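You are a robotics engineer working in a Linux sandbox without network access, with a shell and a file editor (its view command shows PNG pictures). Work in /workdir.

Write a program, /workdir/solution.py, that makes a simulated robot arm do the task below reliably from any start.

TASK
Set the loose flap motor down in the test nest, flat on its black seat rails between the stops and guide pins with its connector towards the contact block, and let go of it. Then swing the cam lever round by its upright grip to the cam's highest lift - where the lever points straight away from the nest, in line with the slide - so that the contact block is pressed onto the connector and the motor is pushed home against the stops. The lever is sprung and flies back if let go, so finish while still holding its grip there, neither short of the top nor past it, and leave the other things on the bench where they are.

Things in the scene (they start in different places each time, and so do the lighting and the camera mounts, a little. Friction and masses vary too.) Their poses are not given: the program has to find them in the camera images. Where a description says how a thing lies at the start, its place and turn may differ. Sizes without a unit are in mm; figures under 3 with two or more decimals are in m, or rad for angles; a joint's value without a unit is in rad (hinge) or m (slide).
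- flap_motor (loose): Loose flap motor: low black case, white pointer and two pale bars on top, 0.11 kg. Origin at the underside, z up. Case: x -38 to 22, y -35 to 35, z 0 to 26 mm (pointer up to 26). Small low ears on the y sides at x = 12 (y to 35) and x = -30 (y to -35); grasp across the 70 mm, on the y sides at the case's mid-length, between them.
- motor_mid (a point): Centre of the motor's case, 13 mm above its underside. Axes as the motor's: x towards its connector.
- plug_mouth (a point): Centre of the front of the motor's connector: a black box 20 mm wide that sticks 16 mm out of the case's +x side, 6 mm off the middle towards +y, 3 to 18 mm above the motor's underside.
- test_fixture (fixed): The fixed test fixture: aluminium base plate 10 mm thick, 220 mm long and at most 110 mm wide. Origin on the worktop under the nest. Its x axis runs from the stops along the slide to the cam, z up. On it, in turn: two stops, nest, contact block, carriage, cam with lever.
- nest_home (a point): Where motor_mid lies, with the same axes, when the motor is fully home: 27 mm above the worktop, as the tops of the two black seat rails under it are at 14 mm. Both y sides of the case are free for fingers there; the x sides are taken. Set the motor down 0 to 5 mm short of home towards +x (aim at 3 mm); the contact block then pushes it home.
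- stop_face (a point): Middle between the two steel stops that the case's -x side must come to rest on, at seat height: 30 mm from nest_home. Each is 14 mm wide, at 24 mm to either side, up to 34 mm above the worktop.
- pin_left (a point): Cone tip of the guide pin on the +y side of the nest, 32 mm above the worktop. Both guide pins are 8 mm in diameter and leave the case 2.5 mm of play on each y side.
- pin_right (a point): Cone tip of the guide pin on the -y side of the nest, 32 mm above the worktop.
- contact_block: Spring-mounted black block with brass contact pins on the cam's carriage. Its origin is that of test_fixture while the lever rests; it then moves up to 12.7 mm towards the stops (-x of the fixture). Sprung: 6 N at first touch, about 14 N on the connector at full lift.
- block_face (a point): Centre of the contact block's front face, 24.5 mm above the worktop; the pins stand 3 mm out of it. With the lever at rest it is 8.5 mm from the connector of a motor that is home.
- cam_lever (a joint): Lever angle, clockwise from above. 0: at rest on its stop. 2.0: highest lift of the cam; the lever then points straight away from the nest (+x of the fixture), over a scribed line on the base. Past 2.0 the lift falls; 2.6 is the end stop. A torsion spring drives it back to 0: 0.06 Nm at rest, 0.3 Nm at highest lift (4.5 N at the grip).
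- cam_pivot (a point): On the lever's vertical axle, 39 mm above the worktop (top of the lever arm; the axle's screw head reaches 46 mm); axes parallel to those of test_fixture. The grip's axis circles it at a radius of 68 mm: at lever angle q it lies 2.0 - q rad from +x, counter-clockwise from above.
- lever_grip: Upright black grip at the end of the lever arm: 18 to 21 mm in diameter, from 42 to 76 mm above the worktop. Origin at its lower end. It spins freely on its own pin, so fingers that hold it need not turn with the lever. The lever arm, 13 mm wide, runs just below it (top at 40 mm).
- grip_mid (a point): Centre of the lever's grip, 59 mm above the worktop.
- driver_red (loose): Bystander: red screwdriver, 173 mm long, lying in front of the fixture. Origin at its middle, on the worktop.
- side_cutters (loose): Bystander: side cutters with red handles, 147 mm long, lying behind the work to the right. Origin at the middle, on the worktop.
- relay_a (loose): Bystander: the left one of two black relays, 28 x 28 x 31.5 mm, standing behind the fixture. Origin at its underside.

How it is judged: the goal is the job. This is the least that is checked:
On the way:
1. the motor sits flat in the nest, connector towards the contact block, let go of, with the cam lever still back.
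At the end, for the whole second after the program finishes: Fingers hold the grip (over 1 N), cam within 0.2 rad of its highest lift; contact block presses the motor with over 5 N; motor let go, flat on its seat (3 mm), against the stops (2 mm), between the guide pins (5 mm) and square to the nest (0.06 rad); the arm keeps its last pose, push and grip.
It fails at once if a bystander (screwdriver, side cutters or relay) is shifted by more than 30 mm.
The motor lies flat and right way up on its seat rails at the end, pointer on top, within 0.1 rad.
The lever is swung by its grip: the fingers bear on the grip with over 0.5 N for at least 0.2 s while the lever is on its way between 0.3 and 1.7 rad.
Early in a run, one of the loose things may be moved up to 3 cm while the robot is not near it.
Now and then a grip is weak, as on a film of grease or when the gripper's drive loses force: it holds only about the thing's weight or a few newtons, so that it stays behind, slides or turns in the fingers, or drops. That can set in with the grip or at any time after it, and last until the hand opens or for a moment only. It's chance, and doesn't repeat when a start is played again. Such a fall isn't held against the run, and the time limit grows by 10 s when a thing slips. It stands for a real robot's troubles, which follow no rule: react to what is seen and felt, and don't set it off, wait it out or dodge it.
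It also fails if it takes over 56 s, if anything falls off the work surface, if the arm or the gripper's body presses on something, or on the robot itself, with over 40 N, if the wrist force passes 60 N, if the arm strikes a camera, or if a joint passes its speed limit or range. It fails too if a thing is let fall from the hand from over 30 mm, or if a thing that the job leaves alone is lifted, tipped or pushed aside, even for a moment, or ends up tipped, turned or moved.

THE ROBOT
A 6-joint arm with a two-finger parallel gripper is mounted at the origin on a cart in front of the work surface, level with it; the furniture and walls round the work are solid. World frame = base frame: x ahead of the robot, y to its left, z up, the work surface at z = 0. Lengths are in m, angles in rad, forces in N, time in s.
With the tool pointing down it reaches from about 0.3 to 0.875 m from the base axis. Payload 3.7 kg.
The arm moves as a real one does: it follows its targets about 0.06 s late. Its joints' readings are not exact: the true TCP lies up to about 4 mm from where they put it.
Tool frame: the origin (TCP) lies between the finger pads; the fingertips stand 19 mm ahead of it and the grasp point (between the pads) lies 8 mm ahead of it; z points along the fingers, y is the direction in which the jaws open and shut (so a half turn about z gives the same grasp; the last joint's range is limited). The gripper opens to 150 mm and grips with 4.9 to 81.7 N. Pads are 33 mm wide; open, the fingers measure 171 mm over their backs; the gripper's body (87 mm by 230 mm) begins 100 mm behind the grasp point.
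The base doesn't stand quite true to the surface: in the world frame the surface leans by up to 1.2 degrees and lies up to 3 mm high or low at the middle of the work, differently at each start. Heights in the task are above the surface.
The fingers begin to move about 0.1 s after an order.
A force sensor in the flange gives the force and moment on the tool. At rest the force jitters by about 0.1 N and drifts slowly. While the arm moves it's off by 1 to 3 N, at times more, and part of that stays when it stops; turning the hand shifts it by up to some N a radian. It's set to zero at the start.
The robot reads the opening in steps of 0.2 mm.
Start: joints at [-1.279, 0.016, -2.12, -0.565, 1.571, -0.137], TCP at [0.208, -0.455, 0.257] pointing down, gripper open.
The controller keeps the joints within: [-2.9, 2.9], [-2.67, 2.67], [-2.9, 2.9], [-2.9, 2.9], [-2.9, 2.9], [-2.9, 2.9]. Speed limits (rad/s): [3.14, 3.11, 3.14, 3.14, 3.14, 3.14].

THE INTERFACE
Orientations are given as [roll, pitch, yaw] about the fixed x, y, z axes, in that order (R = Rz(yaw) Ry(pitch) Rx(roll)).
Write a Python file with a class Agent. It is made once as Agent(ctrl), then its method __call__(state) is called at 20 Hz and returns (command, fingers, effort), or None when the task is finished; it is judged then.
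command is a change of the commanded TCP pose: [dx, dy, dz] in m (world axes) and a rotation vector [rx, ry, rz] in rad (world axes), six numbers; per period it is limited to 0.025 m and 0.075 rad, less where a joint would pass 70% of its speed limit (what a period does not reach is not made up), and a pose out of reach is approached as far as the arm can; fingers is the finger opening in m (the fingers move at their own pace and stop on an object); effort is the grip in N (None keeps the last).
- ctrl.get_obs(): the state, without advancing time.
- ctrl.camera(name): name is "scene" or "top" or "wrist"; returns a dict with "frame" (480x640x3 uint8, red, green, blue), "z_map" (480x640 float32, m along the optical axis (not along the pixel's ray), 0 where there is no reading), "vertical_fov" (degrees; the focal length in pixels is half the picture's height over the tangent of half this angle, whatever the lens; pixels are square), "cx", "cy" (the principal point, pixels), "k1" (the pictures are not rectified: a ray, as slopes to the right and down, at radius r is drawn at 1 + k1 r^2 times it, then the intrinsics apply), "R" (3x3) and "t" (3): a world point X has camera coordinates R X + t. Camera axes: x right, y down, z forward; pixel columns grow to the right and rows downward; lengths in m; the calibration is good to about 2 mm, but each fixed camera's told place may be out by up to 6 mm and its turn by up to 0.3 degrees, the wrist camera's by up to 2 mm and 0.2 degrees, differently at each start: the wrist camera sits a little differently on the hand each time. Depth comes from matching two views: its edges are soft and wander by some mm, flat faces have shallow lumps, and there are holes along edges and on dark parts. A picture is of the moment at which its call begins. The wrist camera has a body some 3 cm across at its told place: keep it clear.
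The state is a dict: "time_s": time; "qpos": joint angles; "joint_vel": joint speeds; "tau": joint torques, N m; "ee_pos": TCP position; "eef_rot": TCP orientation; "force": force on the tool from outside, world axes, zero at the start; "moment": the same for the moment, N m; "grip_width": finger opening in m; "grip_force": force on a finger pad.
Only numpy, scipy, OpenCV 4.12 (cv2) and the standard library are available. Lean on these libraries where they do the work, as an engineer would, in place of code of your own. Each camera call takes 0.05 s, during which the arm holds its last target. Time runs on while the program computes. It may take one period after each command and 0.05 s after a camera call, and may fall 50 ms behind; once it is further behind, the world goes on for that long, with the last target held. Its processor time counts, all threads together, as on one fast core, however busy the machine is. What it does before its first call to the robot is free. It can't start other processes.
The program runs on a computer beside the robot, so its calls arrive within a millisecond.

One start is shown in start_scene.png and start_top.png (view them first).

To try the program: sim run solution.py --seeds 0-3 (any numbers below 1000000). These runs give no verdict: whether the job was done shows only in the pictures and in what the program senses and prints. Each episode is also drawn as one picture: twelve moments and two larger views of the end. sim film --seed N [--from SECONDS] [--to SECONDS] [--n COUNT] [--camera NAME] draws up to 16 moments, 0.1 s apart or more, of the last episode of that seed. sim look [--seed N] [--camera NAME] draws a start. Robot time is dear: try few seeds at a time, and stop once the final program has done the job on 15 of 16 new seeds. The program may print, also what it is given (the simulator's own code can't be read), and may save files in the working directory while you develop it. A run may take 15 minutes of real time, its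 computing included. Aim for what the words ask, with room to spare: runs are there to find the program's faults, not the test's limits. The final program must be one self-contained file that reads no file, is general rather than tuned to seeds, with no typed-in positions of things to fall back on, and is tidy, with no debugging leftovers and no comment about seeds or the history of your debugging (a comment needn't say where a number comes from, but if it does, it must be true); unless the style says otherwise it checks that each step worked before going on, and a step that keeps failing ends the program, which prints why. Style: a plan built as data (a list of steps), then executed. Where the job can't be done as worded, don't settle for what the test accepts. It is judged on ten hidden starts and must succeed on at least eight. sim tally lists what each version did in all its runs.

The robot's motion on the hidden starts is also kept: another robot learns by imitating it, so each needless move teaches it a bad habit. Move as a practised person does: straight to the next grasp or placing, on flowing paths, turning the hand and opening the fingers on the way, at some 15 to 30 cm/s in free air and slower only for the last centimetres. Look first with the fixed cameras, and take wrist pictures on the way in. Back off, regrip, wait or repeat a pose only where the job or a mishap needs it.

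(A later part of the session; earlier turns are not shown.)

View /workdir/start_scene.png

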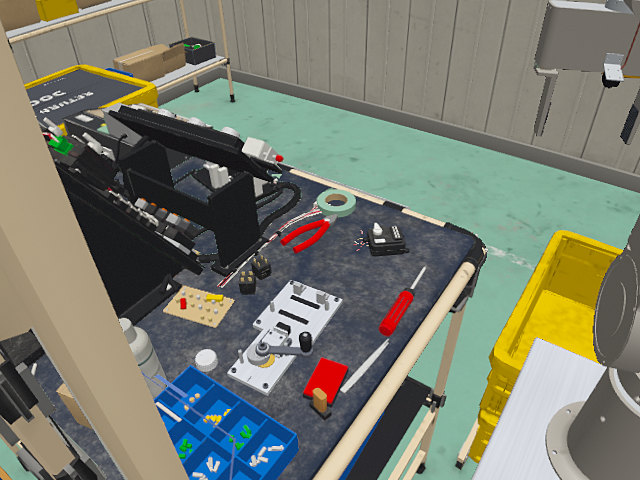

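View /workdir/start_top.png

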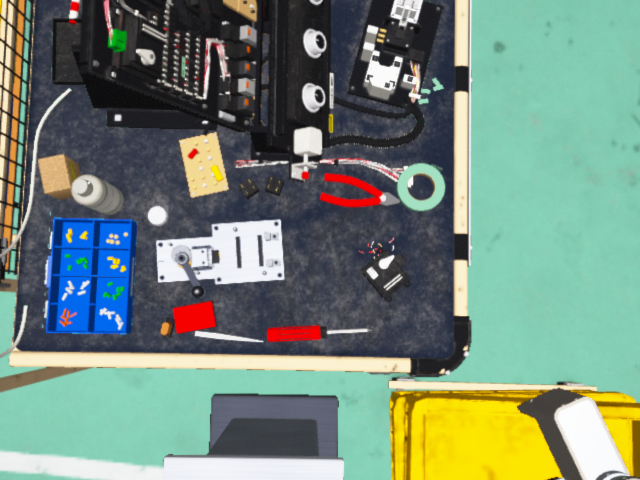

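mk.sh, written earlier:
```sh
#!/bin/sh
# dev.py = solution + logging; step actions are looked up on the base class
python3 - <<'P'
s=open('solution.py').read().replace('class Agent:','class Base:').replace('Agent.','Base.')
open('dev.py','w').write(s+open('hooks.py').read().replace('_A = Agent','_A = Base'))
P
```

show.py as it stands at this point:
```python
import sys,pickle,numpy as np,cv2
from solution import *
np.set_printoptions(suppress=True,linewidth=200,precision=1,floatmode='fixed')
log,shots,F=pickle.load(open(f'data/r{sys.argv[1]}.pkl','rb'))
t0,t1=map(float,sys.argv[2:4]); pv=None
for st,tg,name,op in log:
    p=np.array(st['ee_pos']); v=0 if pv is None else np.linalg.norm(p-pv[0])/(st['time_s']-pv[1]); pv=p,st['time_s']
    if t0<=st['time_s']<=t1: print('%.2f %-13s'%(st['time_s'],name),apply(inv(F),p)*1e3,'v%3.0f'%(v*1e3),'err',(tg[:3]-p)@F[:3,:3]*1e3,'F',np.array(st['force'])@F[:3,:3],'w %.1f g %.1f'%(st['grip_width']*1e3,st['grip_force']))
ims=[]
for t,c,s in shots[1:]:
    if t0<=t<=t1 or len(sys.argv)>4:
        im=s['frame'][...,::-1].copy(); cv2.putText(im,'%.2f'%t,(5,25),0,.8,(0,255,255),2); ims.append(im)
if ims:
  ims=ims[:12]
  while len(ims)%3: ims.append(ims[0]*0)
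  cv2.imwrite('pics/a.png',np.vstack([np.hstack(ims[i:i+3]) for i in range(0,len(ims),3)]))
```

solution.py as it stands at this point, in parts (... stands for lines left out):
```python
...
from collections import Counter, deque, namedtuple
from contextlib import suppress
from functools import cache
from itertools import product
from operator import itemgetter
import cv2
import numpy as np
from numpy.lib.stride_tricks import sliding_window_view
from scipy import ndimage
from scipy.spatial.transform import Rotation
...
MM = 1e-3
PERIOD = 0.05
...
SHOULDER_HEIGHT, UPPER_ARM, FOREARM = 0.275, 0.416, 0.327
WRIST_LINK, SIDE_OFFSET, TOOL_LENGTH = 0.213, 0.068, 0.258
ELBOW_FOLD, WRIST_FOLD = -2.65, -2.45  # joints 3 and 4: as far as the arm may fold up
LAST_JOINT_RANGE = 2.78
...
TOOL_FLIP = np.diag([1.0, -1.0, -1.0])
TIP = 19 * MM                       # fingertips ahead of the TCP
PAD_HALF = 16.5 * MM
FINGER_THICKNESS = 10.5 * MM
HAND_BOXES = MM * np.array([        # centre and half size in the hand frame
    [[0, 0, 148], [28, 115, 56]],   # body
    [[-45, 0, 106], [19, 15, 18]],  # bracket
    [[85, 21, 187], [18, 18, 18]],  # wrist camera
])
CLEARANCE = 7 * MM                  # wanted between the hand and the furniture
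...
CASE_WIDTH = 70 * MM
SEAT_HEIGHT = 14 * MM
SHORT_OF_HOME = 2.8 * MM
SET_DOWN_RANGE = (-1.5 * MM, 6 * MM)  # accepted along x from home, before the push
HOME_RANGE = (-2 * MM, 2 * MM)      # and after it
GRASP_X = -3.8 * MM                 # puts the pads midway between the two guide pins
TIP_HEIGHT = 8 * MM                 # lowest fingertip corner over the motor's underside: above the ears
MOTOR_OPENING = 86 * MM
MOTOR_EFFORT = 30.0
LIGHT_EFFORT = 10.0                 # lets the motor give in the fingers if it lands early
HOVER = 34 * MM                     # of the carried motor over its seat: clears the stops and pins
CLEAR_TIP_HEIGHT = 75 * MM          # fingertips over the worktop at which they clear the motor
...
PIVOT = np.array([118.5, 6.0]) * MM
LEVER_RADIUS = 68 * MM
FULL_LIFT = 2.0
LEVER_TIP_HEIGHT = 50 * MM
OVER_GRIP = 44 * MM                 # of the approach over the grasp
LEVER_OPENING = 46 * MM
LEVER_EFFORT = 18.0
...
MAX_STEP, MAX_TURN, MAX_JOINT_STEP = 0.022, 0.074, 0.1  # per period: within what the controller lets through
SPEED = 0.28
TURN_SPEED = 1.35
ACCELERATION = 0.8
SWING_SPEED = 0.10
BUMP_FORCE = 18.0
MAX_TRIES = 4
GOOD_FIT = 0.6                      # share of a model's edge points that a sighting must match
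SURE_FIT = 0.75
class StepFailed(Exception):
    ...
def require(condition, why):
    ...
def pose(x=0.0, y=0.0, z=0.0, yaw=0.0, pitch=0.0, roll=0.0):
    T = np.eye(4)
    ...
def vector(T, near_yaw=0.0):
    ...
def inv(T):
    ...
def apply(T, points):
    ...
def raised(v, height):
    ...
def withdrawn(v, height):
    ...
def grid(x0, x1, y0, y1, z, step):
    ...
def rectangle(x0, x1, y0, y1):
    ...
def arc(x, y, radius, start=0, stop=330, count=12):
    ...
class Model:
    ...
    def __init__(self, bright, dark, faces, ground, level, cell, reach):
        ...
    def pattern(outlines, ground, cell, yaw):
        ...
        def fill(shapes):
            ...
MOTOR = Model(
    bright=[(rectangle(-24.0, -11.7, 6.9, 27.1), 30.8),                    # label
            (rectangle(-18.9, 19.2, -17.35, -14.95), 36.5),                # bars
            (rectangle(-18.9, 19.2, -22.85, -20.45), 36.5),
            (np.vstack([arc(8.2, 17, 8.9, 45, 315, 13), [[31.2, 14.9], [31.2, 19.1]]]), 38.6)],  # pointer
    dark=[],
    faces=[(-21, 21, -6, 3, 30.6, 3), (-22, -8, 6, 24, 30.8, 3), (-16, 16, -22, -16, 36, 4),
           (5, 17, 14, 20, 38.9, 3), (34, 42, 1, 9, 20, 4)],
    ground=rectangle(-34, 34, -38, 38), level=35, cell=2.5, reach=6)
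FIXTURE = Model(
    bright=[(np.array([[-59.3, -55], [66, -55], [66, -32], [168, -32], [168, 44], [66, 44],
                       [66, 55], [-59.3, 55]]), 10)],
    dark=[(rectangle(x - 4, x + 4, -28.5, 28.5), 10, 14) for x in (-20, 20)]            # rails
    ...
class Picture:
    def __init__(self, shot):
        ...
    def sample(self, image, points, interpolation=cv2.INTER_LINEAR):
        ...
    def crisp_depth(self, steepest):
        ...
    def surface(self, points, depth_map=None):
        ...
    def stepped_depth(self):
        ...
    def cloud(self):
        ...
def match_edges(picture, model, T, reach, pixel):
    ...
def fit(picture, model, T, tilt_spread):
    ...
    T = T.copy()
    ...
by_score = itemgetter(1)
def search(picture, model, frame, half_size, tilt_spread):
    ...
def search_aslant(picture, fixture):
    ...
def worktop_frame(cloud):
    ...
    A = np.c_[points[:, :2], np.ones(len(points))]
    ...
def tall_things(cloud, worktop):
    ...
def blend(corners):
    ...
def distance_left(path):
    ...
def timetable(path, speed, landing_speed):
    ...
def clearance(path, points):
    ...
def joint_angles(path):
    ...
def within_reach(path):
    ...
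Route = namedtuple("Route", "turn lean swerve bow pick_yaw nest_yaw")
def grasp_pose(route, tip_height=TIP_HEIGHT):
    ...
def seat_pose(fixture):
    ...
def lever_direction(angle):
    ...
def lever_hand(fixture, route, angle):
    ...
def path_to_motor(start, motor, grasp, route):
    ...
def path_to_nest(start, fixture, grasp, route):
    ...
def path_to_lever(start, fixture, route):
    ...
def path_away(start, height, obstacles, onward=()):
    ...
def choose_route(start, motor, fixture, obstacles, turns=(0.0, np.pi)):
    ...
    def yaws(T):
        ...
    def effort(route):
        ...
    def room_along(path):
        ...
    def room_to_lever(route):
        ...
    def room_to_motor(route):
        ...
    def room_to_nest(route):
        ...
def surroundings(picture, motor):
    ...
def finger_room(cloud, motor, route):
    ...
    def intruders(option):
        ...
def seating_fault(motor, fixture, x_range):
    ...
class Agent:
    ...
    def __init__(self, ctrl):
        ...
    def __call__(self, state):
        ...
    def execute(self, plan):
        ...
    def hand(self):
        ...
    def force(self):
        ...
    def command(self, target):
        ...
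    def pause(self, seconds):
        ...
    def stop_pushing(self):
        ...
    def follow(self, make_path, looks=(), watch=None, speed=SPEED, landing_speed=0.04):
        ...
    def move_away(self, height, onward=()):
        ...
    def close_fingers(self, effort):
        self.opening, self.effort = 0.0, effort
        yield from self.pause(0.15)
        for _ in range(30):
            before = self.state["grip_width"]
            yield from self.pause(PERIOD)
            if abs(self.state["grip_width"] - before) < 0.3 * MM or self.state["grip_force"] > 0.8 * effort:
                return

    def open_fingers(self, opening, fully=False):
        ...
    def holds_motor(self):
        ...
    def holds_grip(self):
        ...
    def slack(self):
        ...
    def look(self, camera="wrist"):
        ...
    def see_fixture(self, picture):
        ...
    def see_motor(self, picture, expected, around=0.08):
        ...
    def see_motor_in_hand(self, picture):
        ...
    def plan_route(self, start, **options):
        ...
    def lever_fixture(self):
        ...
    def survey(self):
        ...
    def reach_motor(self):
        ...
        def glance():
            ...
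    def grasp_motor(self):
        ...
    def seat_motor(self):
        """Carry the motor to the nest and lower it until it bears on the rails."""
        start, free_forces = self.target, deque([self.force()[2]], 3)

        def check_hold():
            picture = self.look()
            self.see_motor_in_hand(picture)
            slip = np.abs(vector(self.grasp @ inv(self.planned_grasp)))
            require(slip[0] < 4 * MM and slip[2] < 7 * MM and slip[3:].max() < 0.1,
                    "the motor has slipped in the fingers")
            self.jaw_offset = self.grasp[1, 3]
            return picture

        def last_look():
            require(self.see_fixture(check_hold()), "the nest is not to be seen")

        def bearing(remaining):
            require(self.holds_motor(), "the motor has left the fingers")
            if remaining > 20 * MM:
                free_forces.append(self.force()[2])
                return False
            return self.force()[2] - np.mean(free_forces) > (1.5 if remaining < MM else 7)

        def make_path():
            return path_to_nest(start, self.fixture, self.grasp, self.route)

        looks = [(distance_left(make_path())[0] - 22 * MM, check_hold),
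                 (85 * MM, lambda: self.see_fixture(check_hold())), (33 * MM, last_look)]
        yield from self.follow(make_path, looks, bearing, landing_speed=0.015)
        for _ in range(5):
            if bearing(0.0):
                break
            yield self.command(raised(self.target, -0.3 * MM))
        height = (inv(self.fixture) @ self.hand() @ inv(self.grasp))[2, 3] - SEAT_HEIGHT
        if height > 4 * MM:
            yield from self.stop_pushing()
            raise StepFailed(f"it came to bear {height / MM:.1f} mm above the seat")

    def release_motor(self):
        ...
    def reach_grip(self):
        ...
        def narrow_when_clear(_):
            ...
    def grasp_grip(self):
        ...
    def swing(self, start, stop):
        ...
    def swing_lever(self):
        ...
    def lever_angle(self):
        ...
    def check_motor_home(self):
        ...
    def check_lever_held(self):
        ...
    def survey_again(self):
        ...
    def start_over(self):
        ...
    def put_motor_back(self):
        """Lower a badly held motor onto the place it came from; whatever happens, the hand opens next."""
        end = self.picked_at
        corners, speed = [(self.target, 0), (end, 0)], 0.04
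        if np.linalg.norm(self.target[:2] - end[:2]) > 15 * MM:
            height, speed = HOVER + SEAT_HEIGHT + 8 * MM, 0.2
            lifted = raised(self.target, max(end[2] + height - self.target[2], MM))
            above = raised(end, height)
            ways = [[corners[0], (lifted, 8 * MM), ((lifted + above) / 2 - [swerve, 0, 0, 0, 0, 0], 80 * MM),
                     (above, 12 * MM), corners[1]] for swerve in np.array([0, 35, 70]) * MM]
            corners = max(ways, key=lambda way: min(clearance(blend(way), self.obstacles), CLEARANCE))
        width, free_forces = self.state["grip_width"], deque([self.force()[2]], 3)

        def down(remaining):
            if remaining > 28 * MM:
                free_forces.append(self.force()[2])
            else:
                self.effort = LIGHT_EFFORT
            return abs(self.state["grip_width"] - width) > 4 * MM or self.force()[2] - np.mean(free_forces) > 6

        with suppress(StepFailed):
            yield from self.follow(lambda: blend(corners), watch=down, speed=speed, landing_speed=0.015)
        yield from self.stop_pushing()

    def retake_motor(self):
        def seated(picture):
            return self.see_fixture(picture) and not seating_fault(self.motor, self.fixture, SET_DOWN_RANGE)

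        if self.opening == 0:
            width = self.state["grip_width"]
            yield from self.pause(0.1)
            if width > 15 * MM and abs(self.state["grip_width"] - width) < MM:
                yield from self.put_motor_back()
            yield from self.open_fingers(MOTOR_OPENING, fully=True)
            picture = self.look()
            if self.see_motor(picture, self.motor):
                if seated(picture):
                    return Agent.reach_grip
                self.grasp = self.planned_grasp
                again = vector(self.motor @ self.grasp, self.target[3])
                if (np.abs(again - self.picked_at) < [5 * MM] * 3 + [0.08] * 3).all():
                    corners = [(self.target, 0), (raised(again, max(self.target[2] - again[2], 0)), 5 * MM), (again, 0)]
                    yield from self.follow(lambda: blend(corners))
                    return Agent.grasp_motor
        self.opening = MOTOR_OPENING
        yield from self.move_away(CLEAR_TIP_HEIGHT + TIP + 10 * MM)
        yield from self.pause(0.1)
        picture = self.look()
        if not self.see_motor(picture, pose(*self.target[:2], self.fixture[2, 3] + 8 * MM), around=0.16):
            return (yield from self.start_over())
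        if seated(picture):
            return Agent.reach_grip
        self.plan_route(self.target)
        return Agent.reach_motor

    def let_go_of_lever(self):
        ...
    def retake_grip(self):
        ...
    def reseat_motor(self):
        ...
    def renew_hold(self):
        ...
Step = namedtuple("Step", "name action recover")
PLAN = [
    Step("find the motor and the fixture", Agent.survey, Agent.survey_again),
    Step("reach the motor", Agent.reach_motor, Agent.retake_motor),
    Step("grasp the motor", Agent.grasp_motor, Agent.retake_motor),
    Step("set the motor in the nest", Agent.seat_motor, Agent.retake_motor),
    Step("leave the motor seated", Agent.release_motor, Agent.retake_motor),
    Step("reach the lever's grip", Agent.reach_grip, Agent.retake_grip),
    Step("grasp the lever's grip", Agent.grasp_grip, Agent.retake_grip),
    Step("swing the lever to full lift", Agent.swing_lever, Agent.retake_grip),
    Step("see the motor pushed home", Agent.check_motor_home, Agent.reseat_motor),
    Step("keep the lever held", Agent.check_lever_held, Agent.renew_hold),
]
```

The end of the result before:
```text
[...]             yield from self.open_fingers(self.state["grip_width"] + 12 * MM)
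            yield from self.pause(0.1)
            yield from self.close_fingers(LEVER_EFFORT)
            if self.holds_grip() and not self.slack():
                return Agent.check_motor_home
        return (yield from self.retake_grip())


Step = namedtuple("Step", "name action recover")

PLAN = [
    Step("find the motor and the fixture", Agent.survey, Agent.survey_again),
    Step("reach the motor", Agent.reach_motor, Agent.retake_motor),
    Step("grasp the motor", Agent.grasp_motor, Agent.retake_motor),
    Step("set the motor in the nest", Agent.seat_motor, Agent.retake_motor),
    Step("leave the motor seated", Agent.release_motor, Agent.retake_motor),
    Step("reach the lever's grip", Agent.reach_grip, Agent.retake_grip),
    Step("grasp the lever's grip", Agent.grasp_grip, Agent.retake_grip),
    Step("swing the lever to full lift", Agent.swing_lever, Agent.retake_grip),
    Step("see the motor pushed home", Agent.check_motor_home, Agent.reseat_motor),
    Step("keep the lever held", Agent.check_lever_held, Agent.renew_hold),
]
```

```bash
cd /workdir; python3 - <<'E'
s=open('solution.py').read()
def rep(a,b):
    global s
    assert s.count(a)==1,a
    s=s.replace(a,b)
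rep('''        yield from self.pause(0.15)
        for _ in range(30):
            before = self.state["grip_width"]
            yield from self.pause(PERIOD)
            if abs(self.state["grip_width"] - before) < 0.3 * MM or self.state["grip_force"] > 0.8 * effort:
                return
''','''        yield from self.pause(0.15)
        widths = deque([np.inf], 3)
        for _ in range(30):
            yield from self.pause(PERIOD)
            widths.append(self.state["grip_width"])
            if self.state["grip_force"] > 0.8 * effort or np.ptp(widths) < 0.5 * MM:
                return
''')
rep("slip[0] < 4 * MM","slip[0] < 3 * MM")
rep('''                    corners = [(self.target, 0), (raised(again, max(self.target[2] - again[2], 0)), 5 * MM), (again, 0)]
                    yield from self.follow(lambda: blend(corners))
''','''                    above = raised(again, max(self.target[2] - again[2], 0))
                    path = blend([(self.target, 0), (above, 5 * MM), (again, 0)])
                    yield from self.follow(lambda: path)
''')
rep('''        if self.opening == 0:
            width''','''        if self.opening == 0:  # set down what is still held; if it then lies between the fingers, take it there
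            width''')
open('solution.py','w').write(s)
f=open('faults.py').read()
f+='''    def slack(s):
        if s.fault and s.fault[0]=='slack2' and s.name=='check_lever_held' and getattr(s,'n',0)<2:
            s.n=getattr(s,'n',0)+1; return True
        return _B.slack(s)
    def look(s,camera='wrist'):
        if camera=='top' and s.fault and s.fault[0]=='nothome' and not s.done:
            s.done=True; raise StepFailed('INJECTED not home')
        return _B.look(s,camera)
'''
open('faults.py','w').write(f)
E
./mk.sh; python3 -c "
open('devf.py','w').write(open('dev.py').read()+open('faults.py').read()%repr({0:('drop',1),1:('slack2',0),2:('nothome',0),3:('slip',.15),4:0,5:0,6:0,7:0}))"; sim run devf.py --seeds 0-3 | grep -v -E ' fix |  grasp |mot .* True|drawn'
```

```text
seed 0: ran (12.25 s, 0.2 s of it while the program computed)
  peaks (forces smoothed over 0.04 s; joint_speed as a share of its limit): {'wrist_N': 18.1, 'joint_speed': 0.62}
  printed:
       ROUTE [180.  12. -29. -89.] (0.7, 0.3, 0.0)
      0.00 > reach_motor
      FAULT ('drop', 1)
      2.55 > grasp_motor
      2.80 > seat_motor
    3.0 s: could not set the motor in the nest: the motor has left the fingers
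      4.05 > grasp_motor
      4.30 > seat_motor
      7.10 > release_motor
       seat 2.0 -1.0 13.7 0.1 0.3 -0.3
      7.30 > reach_grip
      8.85 > grasp_grip
      9.15 > swing_lever
       seat 0.5 -1.2 13.6 0.3 0.0 0.0
      10.85 > check_lever_held
    10.9 s: done, holding the lever at full lift.
      10.95 > end
      log 7049607
seed 1: ran (16.52 s, 0.12 s of it while the program computed)
  peaks (forces smoothed over 0.04 s; joint_speed as a share of its limit): {'wrist_N': 16.98, 'joint_speed': 0.57}
  printed:
       ROUTE [180.  12.  61. -84.] (0.5, 0.5, 0.0)
      0.00 > reach_motor
      FAULT ('slack2', 0)
      2.92 > grasp_motor
      3.17 > seat_motor
      6.67 > release_motor
       seat 2.1 -0.7 13.8 0.0 0.1 -0.4
      6.88 > reach_grip
      8.43 > grasp_grip
      8.72 > swing_lever
       seat 0.1 -0.8 13.5 0.0 0.0 -0.0
      10.43 > check_lever_held
    10.5 s: could not keep the lever held: the fingers have gone slack
      13.12 > grasp_grip
      13.43 > swing_lever
       seat 0.1 -0.8 13.3 0.0 0.0 0.0
      15.12 > check_lever_held
    15.2 s: done, holding the lever at full lift.
      15.22 > end
      log 7056931
seed 2: ran (24.07 s, 0.28 s of it while the program computed)
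  peaks (forces smoothed over 0.04 s; joint_speed as a share of its limit): {'wrist_N': 16.99, 'joint_speed': 0.31}
  printed:
       ROUTE [180. -12. -88. -94.] (0.5, 0.5, 0.0)
      0.00 > reach_motor
      FAULT ('nothome', 0)
      2.36 > grasp_motor
      2.61 > seat_motor
      4.91 > release_motor
       seat 2.8 -1.0 14.3 -0.0 0.0 -0.2
      5.11 > reach_grip
      6.76 > grasp_grip
      7.06 > swing_lever
    8.8 s: could not see the motor pushed home: INJECTED not home
      8.76 > check_motor_home
       ROUTE [180. -12. -94. -94.] (0.5, 0.5, 0.0)
      14.11 > reach_motor
      17.12 > grasp_motor
      17.38 > seat_motor
      18.82 > release_motor
       seat 2.7 -0.2 14.2 0.1 0.4 -0.1
      19.02 > reach_grip
      20.68 > grasp_grip
      20.98 > swing_lever
       seat 0.1 -0.2 13.2 0.6 0.0 -0.0
      22.68 > check_lever_held
    22.8 s: done, holding the lever at full lift.
      22.77 > end
      log 7074292
seed 3: ran (16.55 s, 0.25 s of it while the program computed)
  peaks (forces smoothed over 0.04 s; joint_speed as a share of its limit): {'wrist_N': 9.18, 'joint_speed': 0.45}
  printed:
       ROUTE [180. -21. -43. -88.] (0.3, 0.7, 0.0)
      0.00 > reach_motor
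      FAULT ('slip', 0.15)
      2.75 > grasp_motor
      3.00 > seat_motor
    4.0 s: could not set the motor in the nest: INJECTED slip
       6.50 mot 519.7 -148.1 45.2 98.2 0.2 -0.8 False | rel 
       seat -198.9 -3.6 -0.4 44.7 0.4 0.3
       ROUTE [180. -21. -44. -89.] (0.5, 0.5, 0.0)
      7.45 > reach_motor
      8.65 > grasp_motor
      8.90 > seat_motor
      11.25 > release_motor
       seat 2.3 -0.5 14.1 0.1 -0.1 0.2
      11.45 > reach_grip
      13.15 > grasp_grip
      13.45 > swing_lever
       seat 0.3 -1.0 12.9 0.2 -0.0 -0.0
      15.15 > check_lever_held
    15.2 s: done, holding the lever at full lift.
      15.25 > end
      log 7057552
4 run
```

```bash
cd /workdir; python3 - <<'E'
s=open('solution.py').read()
a='''landing_speed=0.015)
        yield from self.stop_pushing()

    def retake_motor'''
assert s.count(a)==1
s=s.replace(a,'''landing_speed=0.015)
        yield from self.stop_pushing()
        self.motor = pose(*end) @ inv(self.planned_grasp)

    def retake_motor''')
open('solution.py','w').write(s)
E
awk 'length>120' solution.py; sim run solution.py --seeds 2000-2015
```

```text
seed 2000: ran (10.49 s, 0.29 s of it while the program computed)
  peaks (forces smoothed over 0.04 s; joint_speed as a share of its limit): {'wrist_N': 17.15, 'joint_speed': 0.29}
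  printed:
    9.2 s: done, holding the lever at full lift.
seed 2001: ran (11.26 s, 0.11 s of it while the program computed)
  peaks (forces smoothed over 0.04 s; joint_speed as a share of its limit): {'wrist_N': 16.7, 'joint_speed': 0.58}
  printed:
    10.0 s: done, holding the lever at full lift.
seed 2002: ran (10.81 s, 0.11 s of it while the program computed)
  peaks (forces smoothed over 0.04 s; joint_speed as a share of its limit): {'wrist_N': 15.46, 'joint_speed': 0.61}
  printed:
    9.5 s: done, holding the lever at full lift.
seed 2003: ran (11.23 s, 0.08 s of it while the program computed)
  peaks (forces smoothed over 0.04 s; joint_speed as a share of its limit): {'wrist_N': 16.39, 'joint_speed': 0.59}
  printed:
    9.9 s: done, holding the lever at full lift.
seed 2004: ran (11.22 s, 0.28 s of it while the program computed)
  peaks (forces smoothed over 0.04 s; joint_speed as a share of its limit): {'wrist_N': 15.04, 'joint_speed': 0.35}
  printed:
    9.9 s: done, holding the lever at full lift.
seed 2005: ran (12.22 s, 0.12 s of it while the program computed)
  peaks (forces smoothed over 0.04 s; joint_speed as a share of its limit): {'wrist_N': 13.24, 'joint_speed': 0.52}
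  printed:
    10.9 s: done, holding the lever at full lift.
seed 2006: ran (11.34 s, 0.34 s of it while the program computed)
  peaks (forces smoothed over 0.04 s; joint_speed as a share of its limit): {'wrist_N': 16.56, 'joint_speed': 0.34}
  printed:
    10.0 s: done, holding the lever at full lift.
seed 2007: ran (10.58 s, 0.08 s of it while the program computed)
  peaks (forces smoothed over 0.04 s; joint_speed as a share of its limit): {'wrist_N': 15.29, 'joint_speed': 0.41}
  printed:
    9.3 s: done, holding the lever at full lift.
seed 2008: ran (10.65 s, 0.25 s of it while the program computed)
  peaks (forces smoothed over 0.04 s; joint_speed as a share of its limit): {'wrist_N': 15.2, 'joint_speed': 0.62}
  printed:
    9.3 s: done, holding the lever at full lift.
seed 2009: ran (10.46 s, 0.16 s of it while the program computed)
  peaks (forces smoothed over 0.04 s; joint_speed as a share of its limit): {'wrist_N': 18.02, 'joint_speed': 0.49}
  printed:
    9.2 s: done, holding the lever at full lift.
seed 2010: ran (11.0 s, 0.05 s of it while the program computed)
  peaks (forces smoothed over 0.04 s; joint_speed as a share of its limit): {'wrist_N': 13.62, 'joint_speed': 0.48}
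  printed:
    9.7 s: done, holding the lever at full lift.
seed 2011: ran (11.0 s, 0.15 s of it while the program computed)
  peaks (forces smoothed over 0.04 s; joint_speed as a share of its limit): {'wrist_N': 18.3, 'joint_speed': 0.59}
  printed:
    9.7 s: done, holding the lever at full lift.
seed 2012: ran (11.94 s, 0.24 s of it while the program computed)
  peaks (forces smoothed over 0.04 s; joint_speed as a share of its limit): {'wrist_N': 17.45, 'joint_speed': 0.4}
  printed:
    10.6 s: done, holding the lever at full lift.
seed 2013: ran (11.95 s, 0.15 s of it while the program computed)
  peaks (forces smoothed over 0.04 s; joint_speed as a share of its limit): {'wrist_N': 16.97, 'joint_speed': 0.58}
  printed:
    10.7 s: done, holding the lever at full lift.
seed 2014: ran (10.9 s)
  peaks (forces smoothed over 0.04 s; joint_speed as a share of its limit): {'wrist_N': 15.86, 'joint_speed': 0.59}
  printed:
    9.6 s: done, holding the lever at full lift.
seed 2015: ran (10.47 s, 0.23 s of it while the program computed)
  peaks (forces smoothed over 0.04 s; joint_speed as a share of its limit): {'wrist_N': 14.07, 'joint_speed': 0.43}
  printed:
    9.2 s: done, holding the lever at full lift.
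seed 2000 drawn, picture: /workdir/pics/film_67_2000.png
seed 2001 drawn, picture: /workdir/pics/film_67_2001.png
seed 2002 drawn, picture: /workdir/pics/film_67_2002.png
seed 2003 drawn, picture: /workdir/pics/film_67_2003.png
seed 2004 drawn, picture: /workdir/pics/film_67_2004.png
seed 2005 drawn, picture: /workdir/pics/film_67_2005.png
seed 2006 drawn, picture: /workdir/pics/film_67_2006.png
seed 2007 drawn, picture: /workdir/pics/film_67_2007.png
seed 2008 drawn, picture: /workdir/pics/film_67_2008.png
seed 2009 drawn, picture: /workdir/pics/film_67_2009.png
seed 2010 drawn, picture: /workdir/pics/film_67_2010.png
seed 2011 drawn, picture: /workdir/pics/film_67_2011.png
seed 2012 drawn, picture: /workdir/pics/film_67_2012.png
seed 2013 drawn, picture: /workdir/pics/film_67_2013.png
seed 2014 drawn, picture: /workdir/pics/film_67_2014.png
seed 2015 drawn, picture: /workdir/pics/film_67_2015.png
16 run
```

```bash
cd /workdir; python3 - <<'E'
import cv2,numpy as np
t=[]
for s in range(2000,2016):
    im=cv2.imread(f'pics/film_67_{s}.png')
    a=cv2.resize(im[835:1015,730:1030],(480,288),interpolation=cv2.INTER_CUBIC); b=im[675:1060,60:540]; b=cv2.resize(b,(480,385))[::1][:,:]
    b=cv2.resize(b,(240,192)); b=np.hstack([b,np.zeros_like(b)]); cv2.putText(b,str(s),(280,100),0,1.2,(0,255,255),2)
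    t.append(np.vstack([a,b]))
cv2.imwrite('pics/a.png',np.vstack([np.hstack(t[i:i+4]) for i in range(0,16,4)]))
E
sim tally
```

View /workdir/pics/a.png

```text
version 1, grab.py: 8 runs, on seeds 0-7; peak wrist force 0 N, highest fall 0 mm, largest shift of a thing to be left alone 0 mm
version 2, survey.py: 2 runs, on seeds 0-1; peak wrist force 1 N, highest fall 0 mm, largest shift of a thing to be left alone 0 mm
version 3, dev.py: 2 runs, on seeds 0-1; peak wrist force 20 N, highest fall 0 mm, largest shift of a thing to be left alone 0 mm
version 4, dev.py: 6 runs, on seeds 2-7; peak wrist force 17 N, highest fall 0 mm, largest shift of a thing to be left alone 0 mm
version 5, devf.py: 8 runs, on seeds 0-7; peak wrist force 15 N, highest fall 26 mm, largest shift of a thing to be left alone 0 mm
version 6, devf.py: 6 runs, on seeds 0-4,7; peak wrist force 18 N, highest fall 21 mm, largest shift of a thing to be left alone 0 mm
version 7, devf.py: 5 runs, on seeds 0-3,7; peak wrist force 36 N, highest fall 7 mm, largest shift of a thing to be left alone 0 mm
version 8, dev.py: 10 runs, on seeds 100-109; peak wrist force 16 N, highest fall 0 mm, largest shift of a thing to be left alone 0 mm
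version 9, devf.py: 4 runs, on seeds 0-3; peak wrist force 18 N, highest fall 0 mm, largest shift of a thing to be left alone 0 mm
version 10, solution.py as it stands: 16 runs, on seeds 2000-2015; peak wrist force 18 N, highest fall 0 mm, largest shift of a thing to be left alone 0 mm
```

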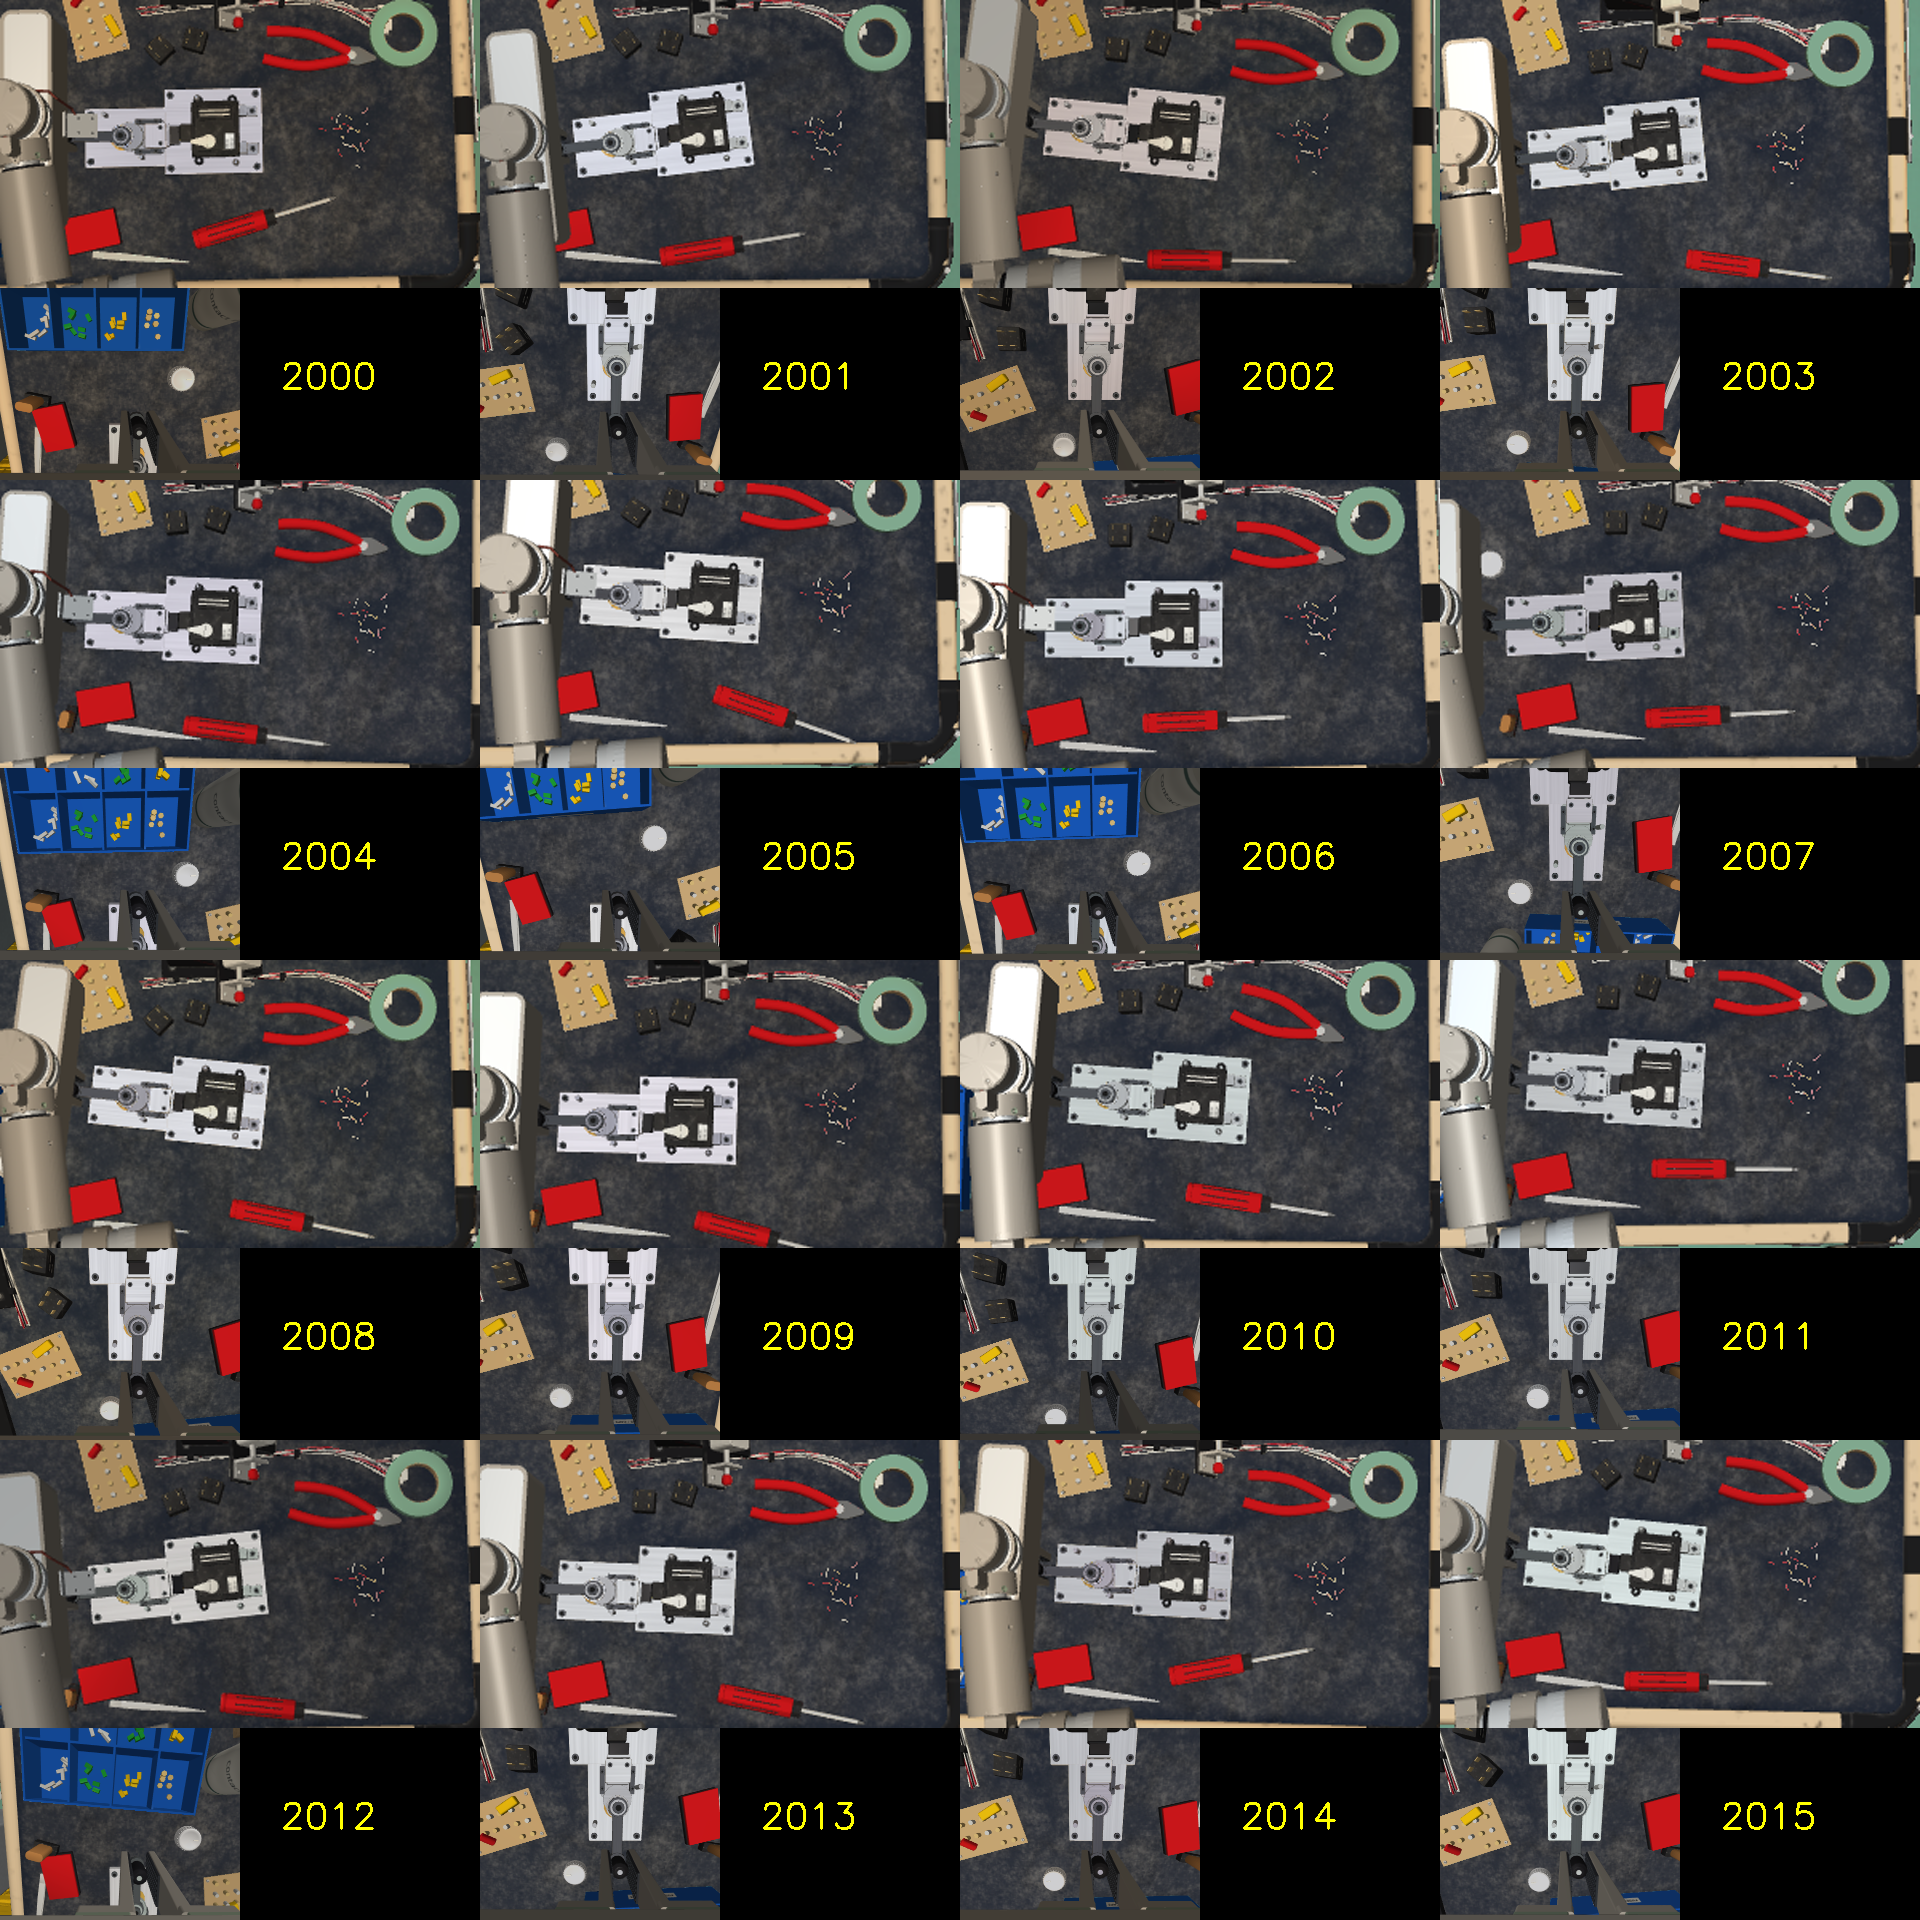

